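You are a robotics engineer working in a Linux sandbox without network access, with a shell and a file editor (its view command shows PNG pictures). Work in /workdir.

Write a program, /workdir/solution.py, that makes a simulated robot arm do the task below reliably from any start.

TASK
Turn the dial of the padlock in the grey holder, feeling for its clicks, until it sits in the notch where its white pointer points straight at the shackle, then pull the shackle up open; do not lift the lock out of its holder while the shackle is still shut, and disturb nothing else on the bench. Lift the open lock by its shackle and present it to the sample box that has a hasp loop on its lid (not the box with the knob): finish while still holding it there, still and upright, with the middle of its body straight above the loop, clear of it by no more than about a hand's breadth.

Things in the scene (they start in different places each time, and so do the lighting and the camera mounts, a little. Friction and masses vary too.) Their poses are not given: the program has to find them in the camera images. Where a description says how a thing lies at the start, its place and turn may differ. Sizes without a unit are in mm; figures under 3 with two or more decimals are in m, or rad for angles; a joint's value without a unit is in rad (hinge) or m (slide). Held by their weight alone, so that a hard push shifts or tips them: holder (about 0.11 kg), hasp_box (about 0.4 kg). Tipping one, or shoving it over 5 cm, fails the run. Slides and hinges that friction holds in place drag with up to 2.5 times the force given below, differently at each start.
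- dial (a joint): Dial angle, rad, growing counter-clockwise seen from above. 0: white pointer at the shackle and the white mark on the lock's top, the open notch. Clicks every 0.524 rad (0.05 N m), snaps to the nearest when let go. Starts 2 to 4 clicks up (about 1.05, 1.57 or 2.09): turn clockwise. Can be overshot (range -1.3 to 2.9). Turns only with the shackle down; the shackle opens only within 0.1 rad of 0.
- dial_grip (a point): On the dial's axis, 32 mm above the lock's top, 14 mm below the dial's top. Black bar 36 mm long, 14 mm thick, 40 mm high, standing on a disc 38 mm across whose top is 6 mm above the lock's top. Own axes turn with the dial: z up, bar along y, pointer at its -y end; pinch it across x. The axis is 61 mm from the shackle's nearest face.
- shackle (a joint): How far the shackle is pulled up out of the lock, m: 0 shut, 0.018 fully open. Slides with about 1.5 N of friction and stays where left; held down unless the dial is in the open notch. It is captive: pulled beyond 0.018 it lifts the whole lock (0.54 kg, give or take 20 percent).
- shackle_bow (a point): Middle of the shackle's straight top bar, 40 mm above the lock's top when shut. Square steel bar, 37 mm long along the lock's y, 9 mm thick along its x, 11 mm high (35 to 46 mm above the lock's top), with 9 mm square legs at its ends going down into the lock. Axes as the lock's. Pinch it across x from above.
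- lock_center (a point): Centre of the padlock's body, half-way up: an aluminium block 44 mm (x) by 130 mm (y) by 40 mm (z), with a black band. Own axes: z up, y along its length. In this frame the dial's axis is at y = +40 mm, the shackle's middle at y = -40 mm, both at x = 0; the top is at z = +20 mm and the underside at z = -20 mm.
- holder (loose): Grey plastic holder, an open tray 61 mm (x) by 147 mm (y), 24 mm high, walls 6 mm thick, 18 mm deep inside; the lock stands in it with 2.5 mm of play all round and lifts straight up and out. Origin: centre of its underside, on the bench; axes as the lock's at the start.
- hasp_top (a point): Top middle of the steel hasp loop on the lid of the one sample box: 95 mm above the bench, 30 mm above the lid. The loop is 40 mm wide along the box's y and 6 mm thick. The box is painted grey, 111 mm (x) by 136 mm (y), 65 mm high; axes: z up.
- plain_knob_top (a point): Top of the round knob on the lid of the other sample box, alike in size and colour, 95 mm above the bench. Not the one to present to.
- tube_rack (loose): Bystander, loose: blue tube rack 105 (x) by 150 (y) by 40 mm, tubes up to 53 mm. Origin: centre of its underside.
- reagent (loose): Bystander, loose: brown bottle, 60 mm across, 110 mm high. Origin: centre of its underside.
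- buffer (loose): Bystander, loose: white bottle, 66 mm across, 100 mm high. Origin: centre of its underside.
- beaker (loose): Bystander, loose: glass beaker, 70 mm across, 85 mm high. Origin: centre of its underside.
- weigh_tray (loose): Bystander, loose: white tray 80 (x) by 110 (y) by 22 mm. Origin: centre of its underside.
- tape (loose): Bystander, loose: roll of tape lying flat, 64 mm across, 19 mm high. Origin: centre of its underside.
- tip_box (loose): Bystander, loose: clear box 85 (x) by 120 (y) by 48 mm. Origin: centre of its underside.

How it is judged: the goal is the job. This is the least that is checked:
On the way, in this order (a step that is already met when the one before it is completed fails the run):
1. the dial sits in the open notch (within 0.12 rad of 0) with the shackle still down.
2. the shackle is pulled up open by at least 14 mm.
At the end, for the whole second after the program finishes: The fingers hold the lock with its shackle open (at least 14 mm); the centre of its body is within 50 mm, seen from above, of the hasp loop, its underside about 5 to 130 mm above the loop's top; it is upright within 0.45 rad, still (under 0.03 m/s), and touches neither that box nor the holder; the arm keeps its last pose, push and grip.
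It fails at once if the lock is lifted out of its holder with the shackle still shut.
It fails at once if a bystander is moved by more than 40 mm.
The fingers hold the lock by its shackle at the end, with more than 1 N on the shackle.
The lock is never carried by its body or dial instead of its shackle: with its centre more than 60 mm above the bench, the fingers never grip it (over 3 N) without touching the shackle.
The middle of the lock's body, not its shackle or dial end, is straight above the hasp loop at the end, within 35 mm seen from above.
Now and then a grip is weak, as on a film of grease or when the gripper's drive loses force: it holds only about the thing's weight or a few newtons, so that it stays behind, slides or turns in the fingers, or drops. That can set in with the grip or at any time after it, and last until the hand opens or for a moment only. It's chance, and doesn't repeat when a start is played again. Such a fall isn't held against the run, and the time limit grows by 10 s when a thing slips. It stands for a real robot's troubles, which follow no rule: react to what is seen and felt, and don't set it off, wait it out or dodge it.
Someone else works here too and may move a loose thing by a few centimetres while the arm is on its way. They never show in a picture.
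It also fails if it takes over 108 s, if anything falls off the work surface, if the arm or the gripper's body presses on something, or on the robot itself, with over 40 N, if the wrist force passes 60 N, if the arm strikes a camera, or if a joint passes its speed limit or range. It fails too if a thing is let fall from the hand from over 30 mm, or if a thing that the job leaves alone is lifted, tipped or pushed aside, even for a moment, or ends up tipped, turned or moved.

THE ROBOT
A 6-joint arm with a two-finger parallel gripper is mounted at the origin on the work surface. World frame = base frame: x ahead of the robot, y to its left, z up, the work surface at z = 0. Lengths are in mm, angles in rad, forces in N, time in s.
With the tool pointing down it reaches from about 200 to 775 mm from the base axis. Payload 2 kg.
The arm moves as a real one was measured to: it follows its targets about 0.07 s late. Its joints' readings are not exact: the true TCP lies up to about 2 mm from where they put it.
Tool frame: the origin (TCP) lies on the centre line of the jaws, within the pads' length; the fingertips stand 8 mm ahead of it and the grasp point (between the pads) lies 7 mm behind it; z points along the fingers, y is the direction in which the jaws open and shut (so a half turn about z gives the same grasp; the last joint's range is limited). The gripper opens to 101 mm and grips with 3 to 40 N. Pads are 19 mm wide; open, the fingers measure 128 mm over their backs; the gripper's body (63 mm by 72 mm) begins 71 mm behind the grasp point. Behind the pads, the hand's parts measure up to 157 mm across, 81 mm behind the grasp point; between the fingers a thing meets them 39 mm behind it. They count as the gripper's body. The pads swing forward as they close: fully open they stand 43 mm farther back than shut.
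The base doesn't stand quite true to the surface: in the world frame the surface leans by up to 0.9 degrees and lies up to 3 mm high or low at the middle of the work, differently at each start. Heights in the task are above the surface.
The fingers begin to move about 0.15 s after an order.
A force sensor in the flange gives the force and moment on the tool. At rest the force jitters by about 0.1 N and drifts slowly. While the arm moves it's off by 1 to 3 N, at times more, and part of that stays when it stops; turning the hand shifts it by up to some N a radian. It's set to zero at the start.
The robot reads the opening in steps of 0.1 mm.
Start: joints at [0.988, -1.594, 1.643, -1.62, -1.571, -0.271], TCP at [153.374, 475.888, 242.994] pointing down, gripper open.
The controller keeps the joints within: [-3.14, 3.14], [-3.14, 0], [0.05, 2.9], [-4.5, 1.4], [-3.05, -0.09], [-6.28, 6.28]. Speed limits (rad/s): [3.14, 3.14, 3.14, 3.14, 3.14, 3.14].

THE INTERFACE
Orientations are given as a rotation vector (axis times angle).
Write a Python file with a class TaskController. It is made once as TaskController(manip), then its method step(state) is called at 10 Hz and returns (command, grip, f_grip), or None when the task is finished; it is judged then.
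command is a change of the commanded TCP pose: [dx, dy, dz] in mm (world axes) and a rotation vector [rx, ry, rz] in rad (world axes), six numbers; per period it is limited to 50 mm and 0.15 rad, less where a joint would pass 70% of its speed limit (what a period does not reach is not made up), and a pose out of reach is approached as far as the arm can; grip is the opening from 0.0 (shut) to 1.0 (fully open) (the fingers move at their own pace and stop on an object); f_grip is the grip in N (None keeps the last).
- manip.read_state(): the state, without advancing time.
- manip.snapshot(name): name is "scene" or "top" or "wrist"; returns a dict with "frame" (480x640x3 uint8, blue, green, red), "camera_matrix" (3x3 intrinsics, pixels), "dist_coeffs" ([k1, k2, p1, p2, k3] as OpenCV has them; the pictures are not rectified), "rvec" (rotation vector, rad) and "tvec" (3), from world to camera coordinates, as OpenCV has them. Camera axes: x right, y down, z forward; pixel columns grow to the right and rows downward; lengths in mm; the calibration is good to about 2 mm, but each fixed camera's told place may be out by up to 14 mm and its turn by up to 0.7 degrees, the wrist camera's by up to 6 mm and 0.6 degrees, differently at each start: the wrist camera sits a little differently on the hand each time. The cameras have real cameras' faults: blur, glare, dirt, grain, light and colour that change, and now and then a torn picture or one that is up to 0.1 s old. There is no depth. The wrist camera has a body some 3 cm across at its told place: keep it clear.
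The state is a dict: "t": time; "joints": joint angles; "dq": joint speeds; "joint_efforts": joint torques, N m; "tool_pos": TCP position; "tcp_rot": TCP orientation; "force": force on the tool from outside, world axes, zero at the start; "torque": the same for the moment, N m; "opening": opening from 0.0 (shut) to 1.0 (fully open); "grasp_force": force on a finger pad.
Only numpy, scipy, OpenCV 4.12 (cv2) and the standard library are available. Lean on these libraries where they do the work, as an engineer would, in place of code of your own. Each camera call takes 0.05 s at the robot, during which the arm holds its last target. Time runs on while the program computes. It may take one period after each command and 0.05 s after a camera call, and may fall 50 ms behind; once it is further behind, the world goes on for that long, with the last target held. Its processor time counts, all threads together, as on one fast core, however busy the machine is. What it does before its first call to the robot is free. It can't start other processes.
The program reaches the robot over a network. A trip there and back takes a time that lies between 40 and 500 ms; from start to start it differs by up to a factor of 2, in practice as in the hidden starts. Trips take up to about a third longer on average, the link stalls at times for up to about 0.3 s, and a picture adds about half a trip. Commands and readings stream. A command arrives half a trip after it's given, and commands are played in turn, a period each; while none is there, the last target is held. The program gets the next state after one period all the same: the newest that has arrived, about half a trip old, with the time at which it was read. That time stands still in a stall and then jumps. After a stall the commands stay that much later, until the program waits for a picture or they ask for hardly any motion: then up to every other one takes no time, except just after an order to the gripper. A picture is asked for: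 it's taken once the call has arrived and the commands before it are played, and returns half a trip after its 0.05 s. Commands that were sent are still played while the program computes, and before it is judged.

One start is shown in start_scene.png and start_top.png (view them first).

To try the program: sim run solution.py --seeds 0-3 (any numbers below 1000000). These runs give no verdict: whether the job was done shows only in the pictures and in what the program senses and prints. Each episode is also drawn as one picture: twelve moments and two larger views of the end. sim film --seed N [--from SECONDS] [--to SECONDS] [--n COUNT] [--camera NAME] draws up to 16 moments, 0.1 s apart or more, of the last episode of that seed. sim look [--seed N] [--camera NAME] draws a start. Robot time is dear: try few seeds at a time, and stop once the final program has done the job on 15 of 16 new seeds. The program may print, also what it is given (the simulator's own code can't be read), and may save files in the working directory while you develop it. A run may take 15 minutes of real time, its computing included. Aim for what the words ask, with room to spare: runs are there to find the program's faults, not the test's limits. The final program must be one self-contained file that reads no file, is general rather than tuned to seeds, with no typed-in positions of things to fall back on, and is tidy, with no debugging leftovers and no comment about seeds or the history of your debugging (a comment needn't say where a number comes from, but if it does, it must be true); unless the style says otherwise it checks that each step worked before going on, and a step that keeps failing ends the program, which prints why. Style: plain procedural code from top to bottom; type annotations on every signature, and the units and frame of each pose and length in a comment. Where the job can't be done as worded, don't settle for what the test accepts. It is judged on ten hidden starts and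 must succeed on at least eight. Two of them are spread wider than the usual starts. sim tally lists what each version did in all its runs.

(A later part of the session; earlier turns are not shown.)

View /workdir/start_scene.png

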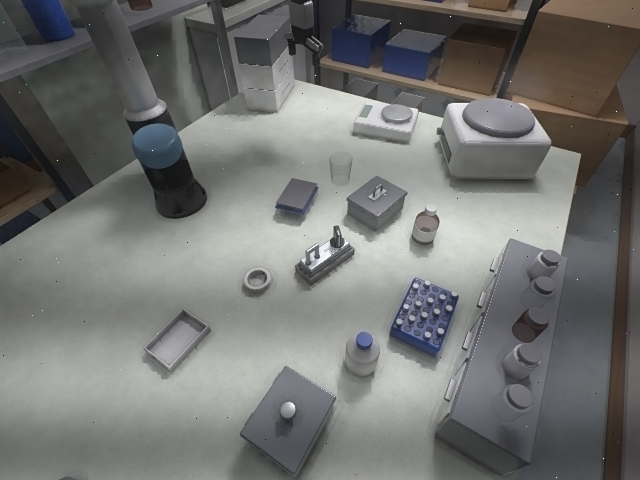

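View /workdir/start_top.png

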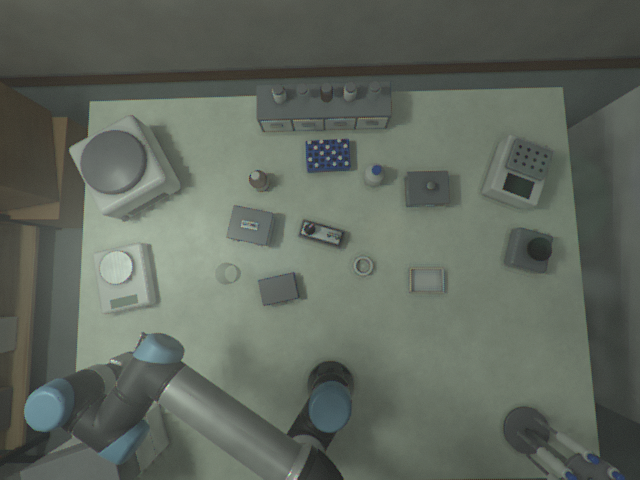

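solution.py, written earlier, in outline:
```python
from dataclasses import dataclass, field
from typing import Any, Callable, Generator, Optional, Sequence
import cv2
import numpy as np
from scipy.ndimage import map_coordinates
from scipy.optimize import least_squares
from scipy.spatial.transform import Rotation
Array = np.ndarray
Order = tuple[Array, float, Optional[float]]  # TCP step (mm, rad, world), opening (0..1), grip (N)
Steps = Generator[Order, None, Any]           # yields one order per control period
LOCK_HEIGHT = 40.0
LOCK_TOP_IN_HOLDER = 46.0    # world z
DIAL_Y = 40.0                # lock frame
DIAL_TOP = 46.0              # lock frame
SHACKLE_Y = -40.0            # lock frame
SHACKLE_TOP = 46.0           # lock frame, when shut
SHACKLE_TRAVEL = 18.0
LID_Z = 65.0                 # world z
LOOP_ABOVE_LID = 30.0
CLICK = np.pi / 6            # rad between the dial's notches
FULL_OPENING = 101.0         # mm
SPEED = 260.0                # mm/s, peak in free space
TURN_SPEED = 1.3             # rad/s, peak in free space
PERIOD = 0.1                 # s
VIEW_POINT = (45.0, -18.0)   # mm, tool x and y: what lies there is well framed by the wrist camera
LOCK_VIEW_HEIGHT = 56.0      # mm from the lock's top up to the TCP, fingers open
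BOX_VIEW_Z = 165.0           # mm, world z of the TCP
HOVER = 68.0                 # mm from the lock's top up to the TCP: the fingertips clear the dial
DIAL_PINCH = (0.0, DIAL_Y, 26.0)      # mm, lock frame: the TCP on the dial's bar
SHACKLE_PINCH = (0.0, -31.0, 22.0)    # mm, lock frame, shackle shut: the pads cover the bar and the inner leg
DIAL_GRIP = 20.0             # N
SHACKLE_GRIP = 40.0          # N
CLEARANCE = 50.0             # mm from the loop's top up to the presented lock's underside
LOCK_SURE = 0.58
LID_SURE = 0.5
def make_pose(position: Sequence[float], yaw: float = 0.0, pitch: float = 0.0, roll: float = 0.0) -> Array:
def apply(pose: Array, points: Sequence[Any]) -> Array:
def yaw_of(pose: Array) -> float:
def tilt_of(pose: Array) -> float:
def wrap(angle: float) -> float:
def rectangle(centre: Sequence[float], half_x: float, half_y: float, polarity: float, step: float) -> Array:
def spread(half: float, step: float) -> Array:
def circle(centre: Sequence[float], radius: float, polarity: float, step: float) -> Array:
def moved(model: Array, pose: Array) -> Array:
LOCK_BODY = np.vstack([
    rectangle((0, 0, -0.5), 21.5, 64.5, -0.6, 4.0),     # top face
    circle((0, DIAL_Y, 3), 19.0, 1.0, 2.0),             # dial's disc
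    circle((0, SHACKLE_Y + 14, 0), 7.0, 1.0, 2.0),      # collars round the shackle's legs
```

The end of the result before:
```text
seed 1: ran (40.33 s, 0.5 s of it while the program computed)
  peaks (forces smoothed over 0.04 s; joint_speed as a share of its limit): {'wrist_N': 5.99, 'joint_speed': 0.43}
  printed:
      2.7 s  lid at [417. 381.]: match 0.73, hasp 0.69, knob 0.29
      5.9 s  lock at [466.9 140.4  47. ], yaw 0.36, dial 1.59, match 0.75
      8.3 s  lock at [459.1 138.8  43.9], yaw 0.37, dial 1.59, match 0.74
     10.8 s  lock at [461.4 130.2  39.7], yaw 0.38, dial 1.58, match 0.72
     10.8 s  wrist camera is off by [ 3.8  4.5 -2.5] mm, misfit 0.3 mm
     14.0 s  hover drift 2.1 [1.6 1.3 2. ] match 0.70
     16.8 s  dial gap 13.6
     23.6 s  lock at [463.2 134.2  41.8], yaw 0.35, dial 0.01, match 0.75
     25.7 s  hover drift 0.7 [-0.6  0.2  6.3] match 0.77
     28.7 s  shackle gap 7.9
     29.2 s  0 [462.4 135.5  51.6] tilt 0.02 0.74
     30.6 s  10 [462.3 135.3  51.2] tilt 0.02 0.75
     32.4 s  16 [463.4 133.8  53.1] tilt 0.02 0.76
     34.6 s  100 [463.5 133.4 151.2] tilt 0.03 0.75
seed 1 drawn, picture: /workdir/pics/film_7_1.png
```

View /workdir/pics/film_7_1.png

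```bash
cd /workdir; cat > sh.py <<'E'
from solution import *
import pickle,sys
np.set_printoptions(precision=3,suppress=True,linewidth=200)
def pic(d):
    p=make_picture(d); p.camera_from_world=p.camera_from_world@make_pose(-d['target'][:3,:3]@d['shift'])
    if d['name']=='wrist': mask_hand(p,d['target'],d['st']['opening']*101)
    return p
if __name__=='__main__':
    sh,log=pickle.load(open(f'data/run_{sys.argv[1]}.pk','rb'))
    I=[]
    for i,d in enumerate(sh):
        if i<int(sys.argv[2]): continue
        p=pic(d); f=d['frame'].copy()
        cv2.drawContours(f,cv2.findContours((p.usable<.5).astype(np.uint8),cv2.RETR_LIST,cv2.CHAIN_APPROX_NONE)[0],-1,(0,255,0))
        cv2.putText(f,f"{i} {d['st']['t']:.1f}",(5,20),0,.7,(0,0,255),2); I.append(f)
    I=I[:12]
    while len(I)%3: I.append(I[0]*0)
    cv2.imwrite('m.png',np.vstack([np.hstack(I[i:i+3]) for i in range(0,len(I),3)]))
    if len(sys.argv)>3:
      for s in log:
        if float(sys.argv[3])<s['t']<float(sys.argv[4]): print(round(s['t'],2),s['tool_pos'].round(1),round(yaw_of(measured_pose(s)),3),s['force'].round(1),s['torque'],round(s['opening']*101,1),round(s['grasp_force'],1))
E
python3 sh.py 1 3 15.5 41
```

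View /workdir/m.png

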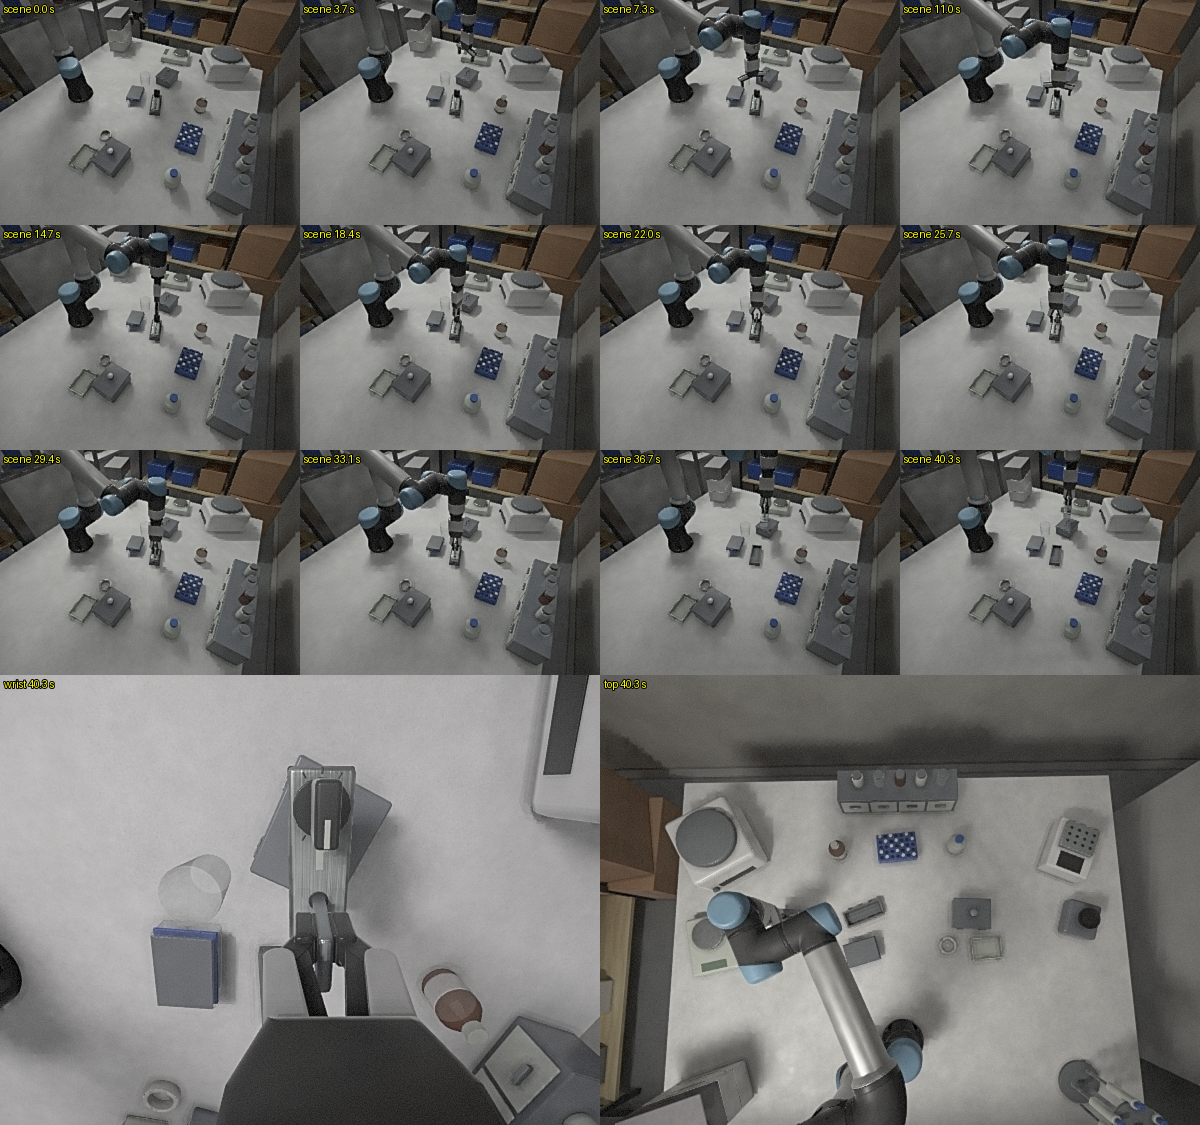

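```text
15.63 [449.3 172.3  80.7] -2.757 [-1.7  7.2  0. ] [ 0.028  0.028 -0.122] 32.0 0.0
15.69 [449.3 172.3  78.2] -2.757 [-1.4  7.6 -0. ] [ 0.032  0.027 -0.127] 32.0 0.0
15.83 [449.3 172.3  73.2] -2.757 [-1.5  7.4  0.3] [ 0.032  0.027 -0.12 ] 32.0 0.0
15.93 [449.3 172.3  70.3] -2.757 [-1.7  7.6  0.5] [ 0.035  0.039 -0.131] 32.0 0.0
16.02 [449.2 172.3  68.8] -2.757 [-1.8  7.4  0.5] [ 0.026  0.036 -0.126] 32.0 0.0
16.13 [449.3 172.3  68.2] -2.757 [-1.8  7.3  0.4] [ 0.031  0.033 -0.121] 32.0 0.0
16.21 [449.3 172.3  68.3] -2.757 [-1.7  7.   0.4] [ 0.025  0.036 -0.121] 32.0 0.0
16.34 [449.3 172.3  68.3] -2.757 [-1.5  7.1  0.4] [ 0.025  0.032 -0.123] 32.0 0.0
16.43 [449.3 172.3  68.3] -2.757 [-1.7  7.3  0.6] [ 0.029  0.042 -0.126] 32.0 0.0
16.52 [449.3 172.3  68.3] -2.757 [-1.6  7.3  0.2] [ 0.03   0.028 -0.116] 28.0 0.0
16.64 [449.3 172.4  68.3] -2.757 [-3.8  8.5 11.6] [ 0.414  0.718 -0.17 ] 13.6 16.7
16.71 [449.4 172.4  68.4] -2.757 [-2.4  8.   2.9] [ 0.3    0.335 -0.157] 13.6 17.4
16.81 [449.4 172.5  68.4] -2.757 [-2.6  8.1  3.1] [ 0.294  0.328 -0.16 ] 13.6 17.4
16.93 [449.4 172.5  68.4] -2.757 [-2.6  8.   2.9] [ 0.293  0.325 -0.158] 13.6 17.4
17.04 [449.4 172.5  68.4] -2.757 [-2.7  7.7  2.9] [ 0.298  0.336 -0.157] 13.6 17.4
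17.12 [449.4 172.5  68.4] -2.757 [-2.6  8.1  3.2] [ 0.288  0.335 -0.156] 13.6 17.4
17.23 [449.4 172.4  68.4] -2.759 [-2.6  8.1  2.7] [ 0.285  0.327 -0.129] 13.6 17.4
17.33 [449.4 172.4  68.4] -2.773 [-2.2  7.8  2.2] [ 0.23   0.262 -0.086] 13.6 17.3
17.43 [449.5 172.4  68.4] -2.798 [-0.5  7.3  1.2] [ 0.081 -0.212 -0.03 ] 13.6 17.2
17.53 [449.5 172.4  68.4] -2.839 [0.1 7.7 1.4] [ 0.058 -0.226 -0.025] 13.6 17.2
17.62 [449.5 172.4  68.4] -2.875 [-0.1  7.8  0.9] [ 0.083 -0.305 -0.06 ] 13.6 17.1
17.74 [449.5 172.4  68.4] -2.93 [0.3 8.3 1. ] [ 0.078 -0.337 -0.069] 13.6 17.1
17.83 [449.5 172.4  68.4] -2.97 [0.5 7.9 1.2] [ 0.072 -0.36  -0.079] 13.6 17.1
17.93 [449.5 172.4  68.4] -3.014 [0.3 8.  1.2] [ 0.042 -0.306 -0.083] 13.6 17.1
18.02 [449.5 172.3  68.4] -3.05 [0.4 7.4 1.2] [ 0.042 -0.317 -0.094] 13.6 17.1
18.13 [449.5 172.3  68.4] -3.101 [0.5 7.3 1.4] [-0.    -0.248 -0.101] 13.6 17.1
18.23 [449.5 172.3  68.4] 3.138 [0.4 6.9 1.7] [-0.032 -0.239 -0.098] 13.6 17.1
18.31 [449.5 172.3  68.4] 3.105 [0.9 6.8 1.3] [-0.032 -0.24  -0.102] 13.6 17.2
18.4 [449.5 172.3  68.4] 3.065 [1.1 6.7 1.5] [-0.065 -0.19  -0.11 ] 13.6 17.2
18.53 [449.5 172.3  68.4] 3.007 [0.5 6.7 2.4] [-0.104 -0.15  -0.119] 13.6 17.2
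18.62 [449.5 172.3  68.4] 2.967 [0.7 6.2 1.5] [-0.116 -0.173 -0.105] 13.6 17.2
18.73 [449.5 172.3  68.4] 2.919 [1.4 5.8 1.6] [-0.166 -0.265  0.017] 13.6 17.0
18.83 [449.5 172.3  68.4] 2.875 [1.1 6.5 2.1] [-0.179 -0.246 -0.012] 13.6 17.0
18.93 [449.5 172.3  68.4] 2.832 [1.6 5.7 2.2] [-0.215 -0.244 -0.034] 13.6 17.0
19.03 [449.5 172.3  68.4] 2.788 [1.2 5.7 2. ] [-0.273 -0.221 -0.044] 13.6 17.0
19.1 [449.5 172.3  68.4] 2.759 [1.6 6.1 1.8] [-0.281 -0.202 -0.05 ] 13.6 17.1
19.22 [449.5 172.3  68.4] 2.708 [1.7 5.4 2.3] [-0.317 -0.139 -0.057] 13.6 17.1
19.32 [449.5 172.3  68.4] 2.664 [1.8 5.4 2.4] [-0.337 -0.098 -0.067] 13.6 17.2
19.43 [449.5 172.3  68.5] 2.617 [1.7 5.1 2.8] [-0.374 -0.036 -0.066] 13.6 17.3
19.52 [449.5 172.2  68.5] 2.573 [1.3 4.6 2.5] [-0.398  0.011 -0.073] 13.6 17.4
19.62 [449.5 172.2  68.4] 2.529 [0.9 4.8 3.1] [-0.424  0.072 -0.075] 13.6 17.4
19.72 [449.5 172.2  68.5] 2.489 [0.7 4.7 3.3] [-0.442  0.137 -0.083] 13.6 17.5
19.83 [449.5 172.2  68.5] 2.438 [1.6 4.2 3.6] [-0.522  0.136 -0.037] 13.6 17.5
19.93 [449.6 172.2  68.5] 2.394 [2.  4.6 3.2] [-0.302 -0.174  0.024] 13.6 17.1
20.02 [449.6 172.2  68.5] 2.358 [1.8 4.2 3.4] [-0.427 -0.078  0.029] 13.6 17.2
20.13 [449.6 172.3  68.5] 2.307 [1.6 4.4 3.9] [-0.396 -0.019  0.013] 13.6 17.2
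20.22 [449.5 172.3  68.5] 2.27 [1.4 4.5 3.9] [-0.35   0.034 -0.   ] 13.6 17.2
20.33 [449.5 172.3  68.5] 2.219 [1.5 3.9 3.8] [-0.379  0.131 -0.006] 13.6 17.3
20.42 [449.5 172.3  68.5] 2.183 [1.7 4.  3.8] [-0.34   0.192 -0.016] 13.6 17.3
20.53 [449.5 172.3  68.5] 2.132 [1.4 3.6 4.7] [-0.335  0.254 -0.032] 13.6 17.3
20.63 [449.5 172.3  68.5] 2.088 [1.  3.  4.6] [-0.313  0.324 -0.028] 13.6 17.4
20.73 [449.5 172.3  68.5] 2.048 [0.6 2.9 5. ] [-0.329  0.407 -0.034] 13.6 17.4
20.83 [449.5 172.3  68.5] 2.003 [0.6 2.6 5.1] [-0.344  0.464 -0.041] 13.6 17.5
20.91 [449.4 172.3  68.5] 1.979 [0.2 2.6 4.9] [-0.346  0.505 -0.046] 13.6 17.5
21.02 [449.4 172.3  68.5] 1.957 [0.6 2.8 5.2] [-0.334  0.537 -0.063] 13.6 17.6
21.12 [449.4 172.3  68.5] 1.952 [0.4 2.6 5.3] [-0.339  0.56  -0.054] 13.6 17.6
21.23 [449.4 172.3  68.5] 1.951 [0.5 2.8 5.3] [-0.342  0.565 -0.054] 13.6 17.6
21.32 [449.4 172.3  68.5] 1.951 [0.6 2.6 5.3] [-0.333  0.565 -0.054] 13.6 17.6
21.43 [449.4 172.3  68.5] 1.951 [0.6 2.6 5.4] [-0.331  0.561 -0.05 ] 13.6 17.6
21.53 [449.4 172.3  68.5] 1.951 [0.3 2.5 5.4] [-0.338  0.559 -0.058] 13.6 17.6
21.61 [449.4 172.4  68.5] 1.951 [1.7 2.3 0.2] [ 0.046 -0.039 -0.034] 15.6 0.2
21.73 [449.3 172.3  68.3] 1.951 [1.7 2.1 0.5] [ 0.012  0.002 -0.021] 31.0 0.0
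21.82 [449.3 172.3  68.3] 1.951 [1.6 2.4 0.3] [ 0.005  0.007 -0.036] 32.0 0.0
21.93 [449.3 172.3  68.3] 1.951 [1.6 2.1 0.1] [ 0.01   0.01  -0.033] 32.0 0.0
22.03 [449.3 172.3  68.3] 1.951 [1.6 2.5 0.1] [ 0.004  0.01  -0.034] 32.0 0.0
22.12 [449.2 172.3  68.9] 1.951 [ 1.6  2.3 -0.3] [-0.003  0.012 -0.035] 32.0 0.0
22.23 [449.1 172.3  72.9] 1.951 [ 2.2  2.4 -0.4] [ 0.002  0.017 -0.035] 32.0 0.0
22.32 [449.1 172.3  79.3] 1.951 [ 1.9  1.9 -0.7] [-0.008  0.014 -0.03 ] 32.0 0.0
22.43 [449.3 172.3  92.6] 1.951 [ 1.9  2.3 -0.3] [ 0.005  0.009 -0.025] 32.0 0.0
22.53 [449.4 172.3 104.8] 1.951 [ 1.5  2.7 -0.2] [-0.005  0.007 -0.031] 32.0 0.0
22.64 [449.5 172.4 114.7] 1.951 [1.3 1.9 0.5] [ 0.005  0.006 -0.032] 32.0 0.0
22.73 [449.5 172.4 119. ] 1.951 [ 1.8  2.  -0.1] [-0.003  0.004 -0.04 ] 32.0 0.0
22.83 [450.3 171.2 120. ] 1.951 [1.7 2.8 0.2] [ 0.03   0.017 -0.034] 32.0 0.0
22.93 [453.8 165.9 118.3] 1.952 [1.6 3.4 0.9] [ 0.061  0.05  -0.027] 37.0 0.0
23.03 [461.4 154.7 115. ] 1.952 [1.3 3.3 0.3] [ 0.067  0.047 -0.028] 49.8 0.0
23.14 [473.3 137.1 109.6] 1.952 [1.4 2.9 0. ] [ 0.037  0.018 -0.037] 63.5 0.0
23.23 [483.5 121.7 104.8] 1.951 [1.6 2.5 0.7] [-0.013 -0.004 -0.03 ] 75.1 0.0
23.33 [492.  108.9 100.9] 1.951 [1.1 2.7 0.4] [-0.041 -0.047 -0.031] 87.3 0.0
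23.43 [496.3 102.4  98.9] 1.951 [ 1.9  2.6 -0. ] [-0.054 -0.051 -0.033] 95.7 0.0
23.5 [497.7 100.4  98.3] 1.951 [1.4 2.4 0.3] [-0.061 -0.046 -0.027] 100.4 0.0
23.63 [497.9 100.2  98.2] 1.951 [1.3 2.8 0. ] [ 0.018 -0.009 -0.034] 101.0 0.0
24.19 [497.9 100.2  98.3] 1.951 [1.5 2.9 0.1] [ 0.011 -0.015 -0.02 ] 101.0 0.0
24.27 [497.9 100.2  98.3] 1.951 [1.5 2.9 0.3] [ 0.021 -0.01  -0.03 ] 101.0 0.0
24.41 [497.8 100.2  98.3] 1.951 [ 1.9  2.8 -0.1] [ 0.008 -0.064 -0.033] 101.0 0.0
24.5 [496.7 100.5  98.8] 1.95 [ 2.6  2.8 -0.2] [ 0.012 -0.095 -0.037] 101.0 0.0
24.59 [492.9 101.2 100.6] 1.945 [ 2.   2.1 -0.4] [ 0.008 -0.039 -0.035] 101.0 0.0
24.69 [485.3 102.8 104.4] 1.935 [ 2.1  2.7 -0.5] [ 0.013 -0.023 -0.045] 101.0 0.0
24.8 [477.8 104.5 108.3] 1.926 [ 1.6  2.6 -0.3] [ 0.032  0.071 -0.031] 101.0 0.0
24.91 [474.4 105.2 110. ] 1.922 [ 1.7  2.3 -0.1] [ 0.043  0.051 -0.04 ] 101.0 0.0
25.0 [473.8 105.3 110.3] 1.921 [ 2.2  2.3 -0.1] [ 0.027 -0.    -0.034] 101.0 0.0
25.1 [473.8 105.3 110.2] 1.921 [ 2.2  2.4 -0.2] [ 0.025 -0.008 -0.043] 96.7 0.0
25.21 [473.8 105.3 110.2] 1.921 [2.1 2.4 0. ] [ 0.024 -0.007 -0.039] 86.8 0.0
25.3 [473.8 105.3 110.2] 1.921 [ 2.1  2.5 -0.1] [ 0.027 -0.011 -0.042] 75.4 0.0
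25.39 [473.8 105.3 110.2] 1.921 [ 1.9  2.5 -0. ] [ 0.024 -0.01  -0.041] 61.7 0.0
25.5 [473.8 105.3 110.2] 1.921 [ 2.1  2.3 -0.3] [ 0.028 -0.011 -0.038] 42.8 0.0
25.6 [473.8 105.3 110.2] 1.921 [ 2.2  2.6 -0. ] [ 0.033 -0.011 -0.039] 29.2 0.0
25.69 [473.8 105.3 110.2] 1.921 [ 2.3  2.6 -0.1] [ 0.022 -0.006 -0.038] 28.0 0.0
26.26 [473.8 105.3 110.2] 1.921 [ 2.3  2.6 -0.1] [ 0.026 -0.004 -0.033] 28.0 0.0
26.36 [473.8 105.3 110.2] 1.921 [ 2.3  2.6 -0.3] [ 0.027 -0.01  -0.039] 28.0 0.0
26.46 [473.8 105.3 110.2] 1.921 [2.3 2.3 0.1] [ 0.022 -0.003 -0.037] 28.0 0.0
26.56 [473.8 105.3 109.7] 1.921 [ 1.9  2.3 -0.1] [ 0.028 -0.001 -0.03 ] 28.0 0.0
26.66 [473.8 105.3 108. ] 1.921 [2.  2.2 0.6] [ 0.037 -0.006 -0.037] 28.0 0.0
26.75 [473.8 105.3 105.2] 1.921 [1.3 2.1 0.3] [ 0.033  0.001 -0.024] 28.0 0.0
26.8 [473.8 105.3 103.3] 1.921 [1.3 2.  0.8] [ 0.031  0.001 -0.029] 28.0 0.0
26.96 [473.8 105.3  96.8] 1.921 [1.4 2.5 0.5] [ 0.034 -0.012 -0.032] 28.0 0.0
27.05 [473.8 105.3  92.9] 1.921 [1.6 2.7 0.7] [ 0.04  -0.021 -0.03 ] 28.0 0.0
27.16 [473.8 105.3  90. ] 1.921 [2.  2.3 0.7] [ 0.039 -0.013 -0.031] 28.0 0.0
27.25 [473.8 105.3  86.3] 1.921 [1.5 2.5 0.6] [ 0.028 -0.006 -0.029] 28.0 0.0
27.35 [473.8 105.3  82.1] 1.921 [1.5 2.4 0.9] [ 0.039 -0.008 -0.024] 28.0 0.0
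27.46 [473.8 105.3  77.6] 1.921 [1.3 2.2 0. ] [ 0.027 -0.004 -0.025] 28.0 0.0
27.56 [473.8 105.3  73.4] 1.921 [2.  2.3 0.4] [ 0.041 -0.006 -0.025] 28.0 0.0
27.65 [473.8 105.3  69.8] 1.921 [1.7 2.2 0.1] [ 0.036 -0.01  -0.03 ] 28.0 0.0
27.74 [473.7 105.3  66.8] 1.921 [1.3 2.4 0.7] [ 0.04   0.003 -0.028] 28.0 0.0
27.87 [473.7 105.3  64.6] 1.921 [1.5 2.6 0.1] [ 0.032 -0.006 -0.033] 28.0 0.0
27.95 [473.7 105.3  64.2] 1.921 [1.5 2.6 0. ] [ 0.032 -0.005 -0.034] 28.0 0.0
28.05 [473.8 105.3  64.2] 1.921 [1.9 2.7 0.4] [ 0.034 -0.002 -0.027] 28.0 0.0
28.16 [473.8 105.3  64.2] 1.921 [1.9 2.5 0.3] [ 0.035 -0.007 -0.036] 28.0 0.0
28.26 [473.8 105.3  64.2] 1.921 [1.4 2.6 0.4] [ 0.036 -0.004 -0.044] 28.0 0.0
28.35 [473.8 105.3  64.2] 1.921 [1.8 2.6 0.3] [ 0.043 -0.008 -0.031] 25.0 0.0
28.45 [473.8 105.3  64.2] 1.921 [1.7 2.6 0.4] [ 0.036 -0.015 -0.028] 12.4 0.0
28.56 [473.8 105.3  64.4] 1.921 [0.3 2.3 4.4] [-0.047  0.61  -0.056] 7.9 34.6
28.62 [473.8 105.3  64.4] 1.921 [0.3 2.3 4.3] [-0.049  0.606 -0.055] 7.9 34.6
28.72 [473.8 105.3  64.4] 1.921 [0.2 2.3 4.6] [-0.047  0.602 -0.054] 7.9 34.6
28.86 [473.8 105.3  64.4] 1.921 [0.2 2.4 4.5] [-0.051  0.599 -0.058] 7.9 34.6
28.96 [473.8 105.3  64.4] 1.921 [0.4 2.5 4.6] [-0.05   0.6   -0.057] 7.9 34.6
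29.05 [473.8 105.3  64.4] 1.921 [0.3 2.4 4.3] [-0.05   0.592 -0.059] 7.9 34.6
29.16 [473.8 105.3  64.4] 1.921 [0.4 2.5 4.3] [-0.047  0.602 -0.065] 7.9 34.6
29.73 [473.8 105.3  64.4] 1.921 [0.2 2.6 4.4] [-0.05   0.606 -0.046] 7.9 34.6
29.82 [473.8 105.3  64.4] 1.921 [0.4 2.3 4.4] [-0.048  0.6   -0.056] 7.9 34.6
29.92 [473.8 105.3  64.4] 1.921 [0.4 2.3 4.5] [-0.046  0.569 -0.062] 7.9 34.5
30.02 [473.7 105.3  64.5] 1.921 [ 1.5  2.2 -2. ] [-0.027  0.081 -0.056] 7.9 34.2
30.14 [473.5 105.3  65.6] 1.921 [ 1.9  2.4 -3.7] [-0.007 -0.127 -0.037] 7.9 34.3
30.22 [473.5 105.3  67. ] 1.921 [ 1.9  2.8 -3.7] [-0.024 -0.06  -0.041] 7.9 34.3
30.34 [473.5 105.3  69.8] 1.921 [ 2.   2.5 -3.8] [-0.021 -0.084 -0.04 ] 7.9 34.3
30.44 [473.6 105.3  72. ] 1.921 [ 2.5  2.6 -3.5] [-0.026 -0.052 -0.042] 7.9 34.3
30.53 [473.6 105.3  73.2] 1.921 [ 1.9  2.5 -3.8] [-0.033 -0.068 -0.042] 7.9 34.3
30.63 [473.6 105.3  73.8] 1.921 [ 2.3  2.2 -3.8] [-0.031 -0.093 -0.036] 7.9 34.3
31.18 [473.6 105.3  73.9] 1.921 [ 2.3  2.6 -3.7] [-0.02  -0.141 -0.041] 7.9 34.3
31.29 [473.6 105.3  74. ] 1.921 [ 2.1  2.4 -3.6] [-0.027 -0.143 -0.042] 7.9 34.3
31.41 [473.6 105.3  74. ] 1.921 [ 2.3  2.3 -3.9] [-0.018 -0.127 -0.038] 7.9 34.3
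31.5 [473.5 105.3  74.3] 1.921 [ 1.5  2.3 -3.6] [-0.021 -0.029 -0.043] 7.9 34.3
31.59 [473.5 105.3  75.1] 1.921 [ 1.8  2.6 -3.9] [-0.019 -0.092 -0.031] 7.9 34.3
31.7 [473.5 105.3  77.1] 1.921 [ 1.5  2.2 -3.8] [-0.016 -0.112 -0.034] 7.9 34.3
31.8 [473.5 105.3  79.6] 1.921 [ 1.7  2.4 -3.9] [-0.021 -0.12  -0.032] 7.9 34.3
31.9 [473.6 105.3  82.3] 1.921 [ 1.9  2.2 -4.2] [-0.028 -0.124 -0.033] 7.9 34.3
31.99 [473.4 105.3  84.6] 1.921 [ 1.3  2.6 -5.5] [ 0.038  0.027 -0.034] 7.9 35.0
32.11 [473.4 105.3  87. ] 1.921 [ 1.5  2.2 -5.7] [-0.066 -0.007 -0.03 ] 7.9 35.0
32.16 [473.4 105.3  88. ] 1.921 [ 1.3  2.2 -5.5] [-0.037 -0.024 -0.026] 7.9 35.0
32.31 [473.4 105.3  89.6] 1.921 [ 1.5  2.4 -5.2] [-0.045 -0.014 -0.033] 7.9 35.0
32.39 [473.4 105.3  89.8] 1.921 [ 1.7  2.3 -5.4] [-0.043 -0.027 -0.031] 7.9 35.0
32.97 [473.4 105.3  89.8] 1.921 [ 1.4  2.2 -5.1] [-0.044 -0.019 -0.028] 7.9 35.0
33.07 [473.4 105.3  89.8] 1.921 [ 1.4  2.6 -5.3] [-0.054 -0.01  -0.025] 7.9 35.0
33.17 [473.4 105.3  89.8] 1.921 [ 1.4  2.4 -5.5] [-0.05  -0.016 -0.03 ] 7.9 35.0
33.27 [473.4 105.3  91.1] 1.921 [ 2.2  2.3 -5.9] [-0.02  -0.098 -0.028] 7.9 35.0
33.37 [473.3 105.3  95. ] 1.921 [ 1.6  2.3 -6.3] [-0.04  -0.083 -0.026] 7.9 35.0
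33.47 [473.3 105.3 102.3] 1.921 [ 1.9  2.7 -5.8] [-0.056 -0.047 -0.031] 7.9 35.0
33.55 [473.4 105.3 110.1] 1.921 [ 1.2  3.  -5.8] [-0.054 -0.021 -0.024] 7.9 35.0
33.67 [473.5 105.3 121.9] 1.921 [ 1.6  2.9 -5.5] [-0.057 -0.011 -0.026] 7.9 35.0
33.76 [473.5 105.3 131. ] 1.921 [ 1.6  2.5 -6.1] [-0.049 -0.016 -0.032] 7.9 35.0
33.87 [473.5 105.3 141.9] 1.921 [ 1.6  2.4 -5.6] [-0.049 -0.003 -0.032] 7.9 35.0
33.96 [473.5 105.3 151. ] 1.921 [ 1.9  1.7 -5.8] [-0.056 -0.025 -0.032] 7.9 35.0
34.04 [473.5 105.3 159.4] 1.921 [ 1.1  1.9 -6. ] [-0.056 -0.021 -0.032] 7.9 35.0
34.17 [473.4 105.3 170.2] 1.921 [ 1.5  2.2 -6.2] [-0.016  0.013 -0.028] 7.9 35.0
34.26 [473.5 105.3 178.6] 1.921 [ 1.2  2.1 -4.9] [-0.052 -0.029 -0.023] 7.9 35.0
34.37 [473.6 105.3 185.9] 1.921 [ 1.3  1.9 -5.1] [-0.054 -0.017 -0.028] 7.9 35.0
34.47 [473.6 105.3 189.1] 1.921 [ 1.4  2.  -5.3] [-0.049 -0.02  -0.029] 7.9 35.0
34.56 [473.5 105.3 189.8] 1.921 [ 1.5  2.1 -5.2] [-0.049 -0.027 -0.029] 7.9 35.0
35.12 [473.5 105.3 189.7] 1.921 [ 1.5  2.1 -5.4] [-0.042 -0.02  -0.024] 7.9 35.0
35.22 [473.5 105.3 189.7] 1.921 [ 1.5  2.2 -5.4] [-0.051 -0.02  -0.027] 7.9 35.0
35.32 [473.4 105.4 189.8] 1.921 [ 1.9  1.6 -5.6] [-0.188 -0.054 -0.029] 7.9 35.0
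35.41 [473.1 107.1 190. ] 1.921 [ 1.7  2.8 -5.3] [ 0.052 -0.008 -0.029] 7.9 35.0
35.51 [472.4 111.1 190.5] 1.921 [ 1.9  1.4 -4.9] [-0.056 -0.011 -0.034] 7.9 35.0
35.61 [470.7 120.5 191.7] 1.922 [ 1.8  1.5 -4.9] [-0.058 -0.019 -0.029] 7.9 35.0
35.73 [467.9 136.1 193.8] 1.923 [ 1.4  1.5 -5.2] [-0.082 -0.034 -0.026] 7.9 35.0
35.81 [465.6 148.3 195.5] 1.924 [ 2.1  2.2 -4.8] [-0.058 -0.036 -0.033] 7.9 35.0
35.9 [463.2 161.6 197.2] 1.924 [ 1.4  2.5 -4.5] [-0.063 -0.034 -0.031] 7.9 35.0
36.02 [460.1 178.5 199.5] 1.925 [ 1.5  1.6 -5.5] [-0.072 -0.041 -0.036] 7.9 35.0
36.11 [457.6 191.8 201.2] 1.926 [ 1.4  1.2 -5.4] [-0.086 -0.041 -0.033] 7.9 35.0
36.2 [455.2 205.1 203. ] 1.927 [ 1.1  2.1 -5.6] [-0.078 -0.04  -0.031] 7.9 35.0
36.31 [452.3 220.9 205.1] 1.928 [ 2.   1.7 -5.7] [-0.09  -0.041 -0.022] 7.9 35.0
36.39 [450.1 233.  206.7] 1.929 [ 2.3  0.7 -4.9] [-0.099 -0.048 -0.026] 7.9 35.0
36.5 [447.2 248.7 208.8] 1.93 [ 1.9  2.2 -5.4] [-0.113 -0.05  -0.035] 7.9 35.0
36.61 [444.3 264.4 210.9] 1.931 [ 0.7  2.1 -5. ] [-0.105 -0.055 -0.035] 7.9 35.0
36.69 [442.1 276.5 212.5] 1.931 [ 1.7  1.3 -4.4] [-0.115 -0.041 -0.032] 7.9 35.0
36.81 [439.  293.4 214.8] 1.932 [ 1.   1.8 -5.7] [-0.117 -0.05  -0.032] 7.9 35.0
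36.92 [436.1 309.2 216.8] 1.933 [ 1.2  1.6 -5.3] [-0.131 -0.064 -0.029] 7.9 35.0
37.02 [433.4 323.7 218.8] 1.934 [ 1.8  1.7 -4.8] [-0.14  -0.065 -0.037] 7.9 35.0
37.12 [431.  336.9 220.5] 1.935 [ 1.7  2.  -5.9] [-0.134 -0.064 -0.034] 7.9 35.0
37.22 [429.2 346.4 221.7] 1.936 [ 1.7  1.8 -5.3] [-0.122 -0.055 -0.031] 7.9 35.0
37.3 [428.4 350.6 222.3] 1.936 [ 1.8  2.3 -5.3] [-0.093 -0.052 -0.033] 7.9 35.0
37.38 [428.2 352.1 222.5] 1.936 [ 1.8  2.7 -5.3] [-0.06  -0.039 -0.038] 7.9 35.0
37.5 [428.1 352.1 222.5] 1.936 [ 1.7  2.3 -5.3] [-0.149 -0.056 -0.029] 7.9 35.0
37.62 [428.2 352.1 222.5] 1.936 [ 1.9  2.2 -5.4] [-0.138 -0.06  -0.031] 7.9 35.0
```

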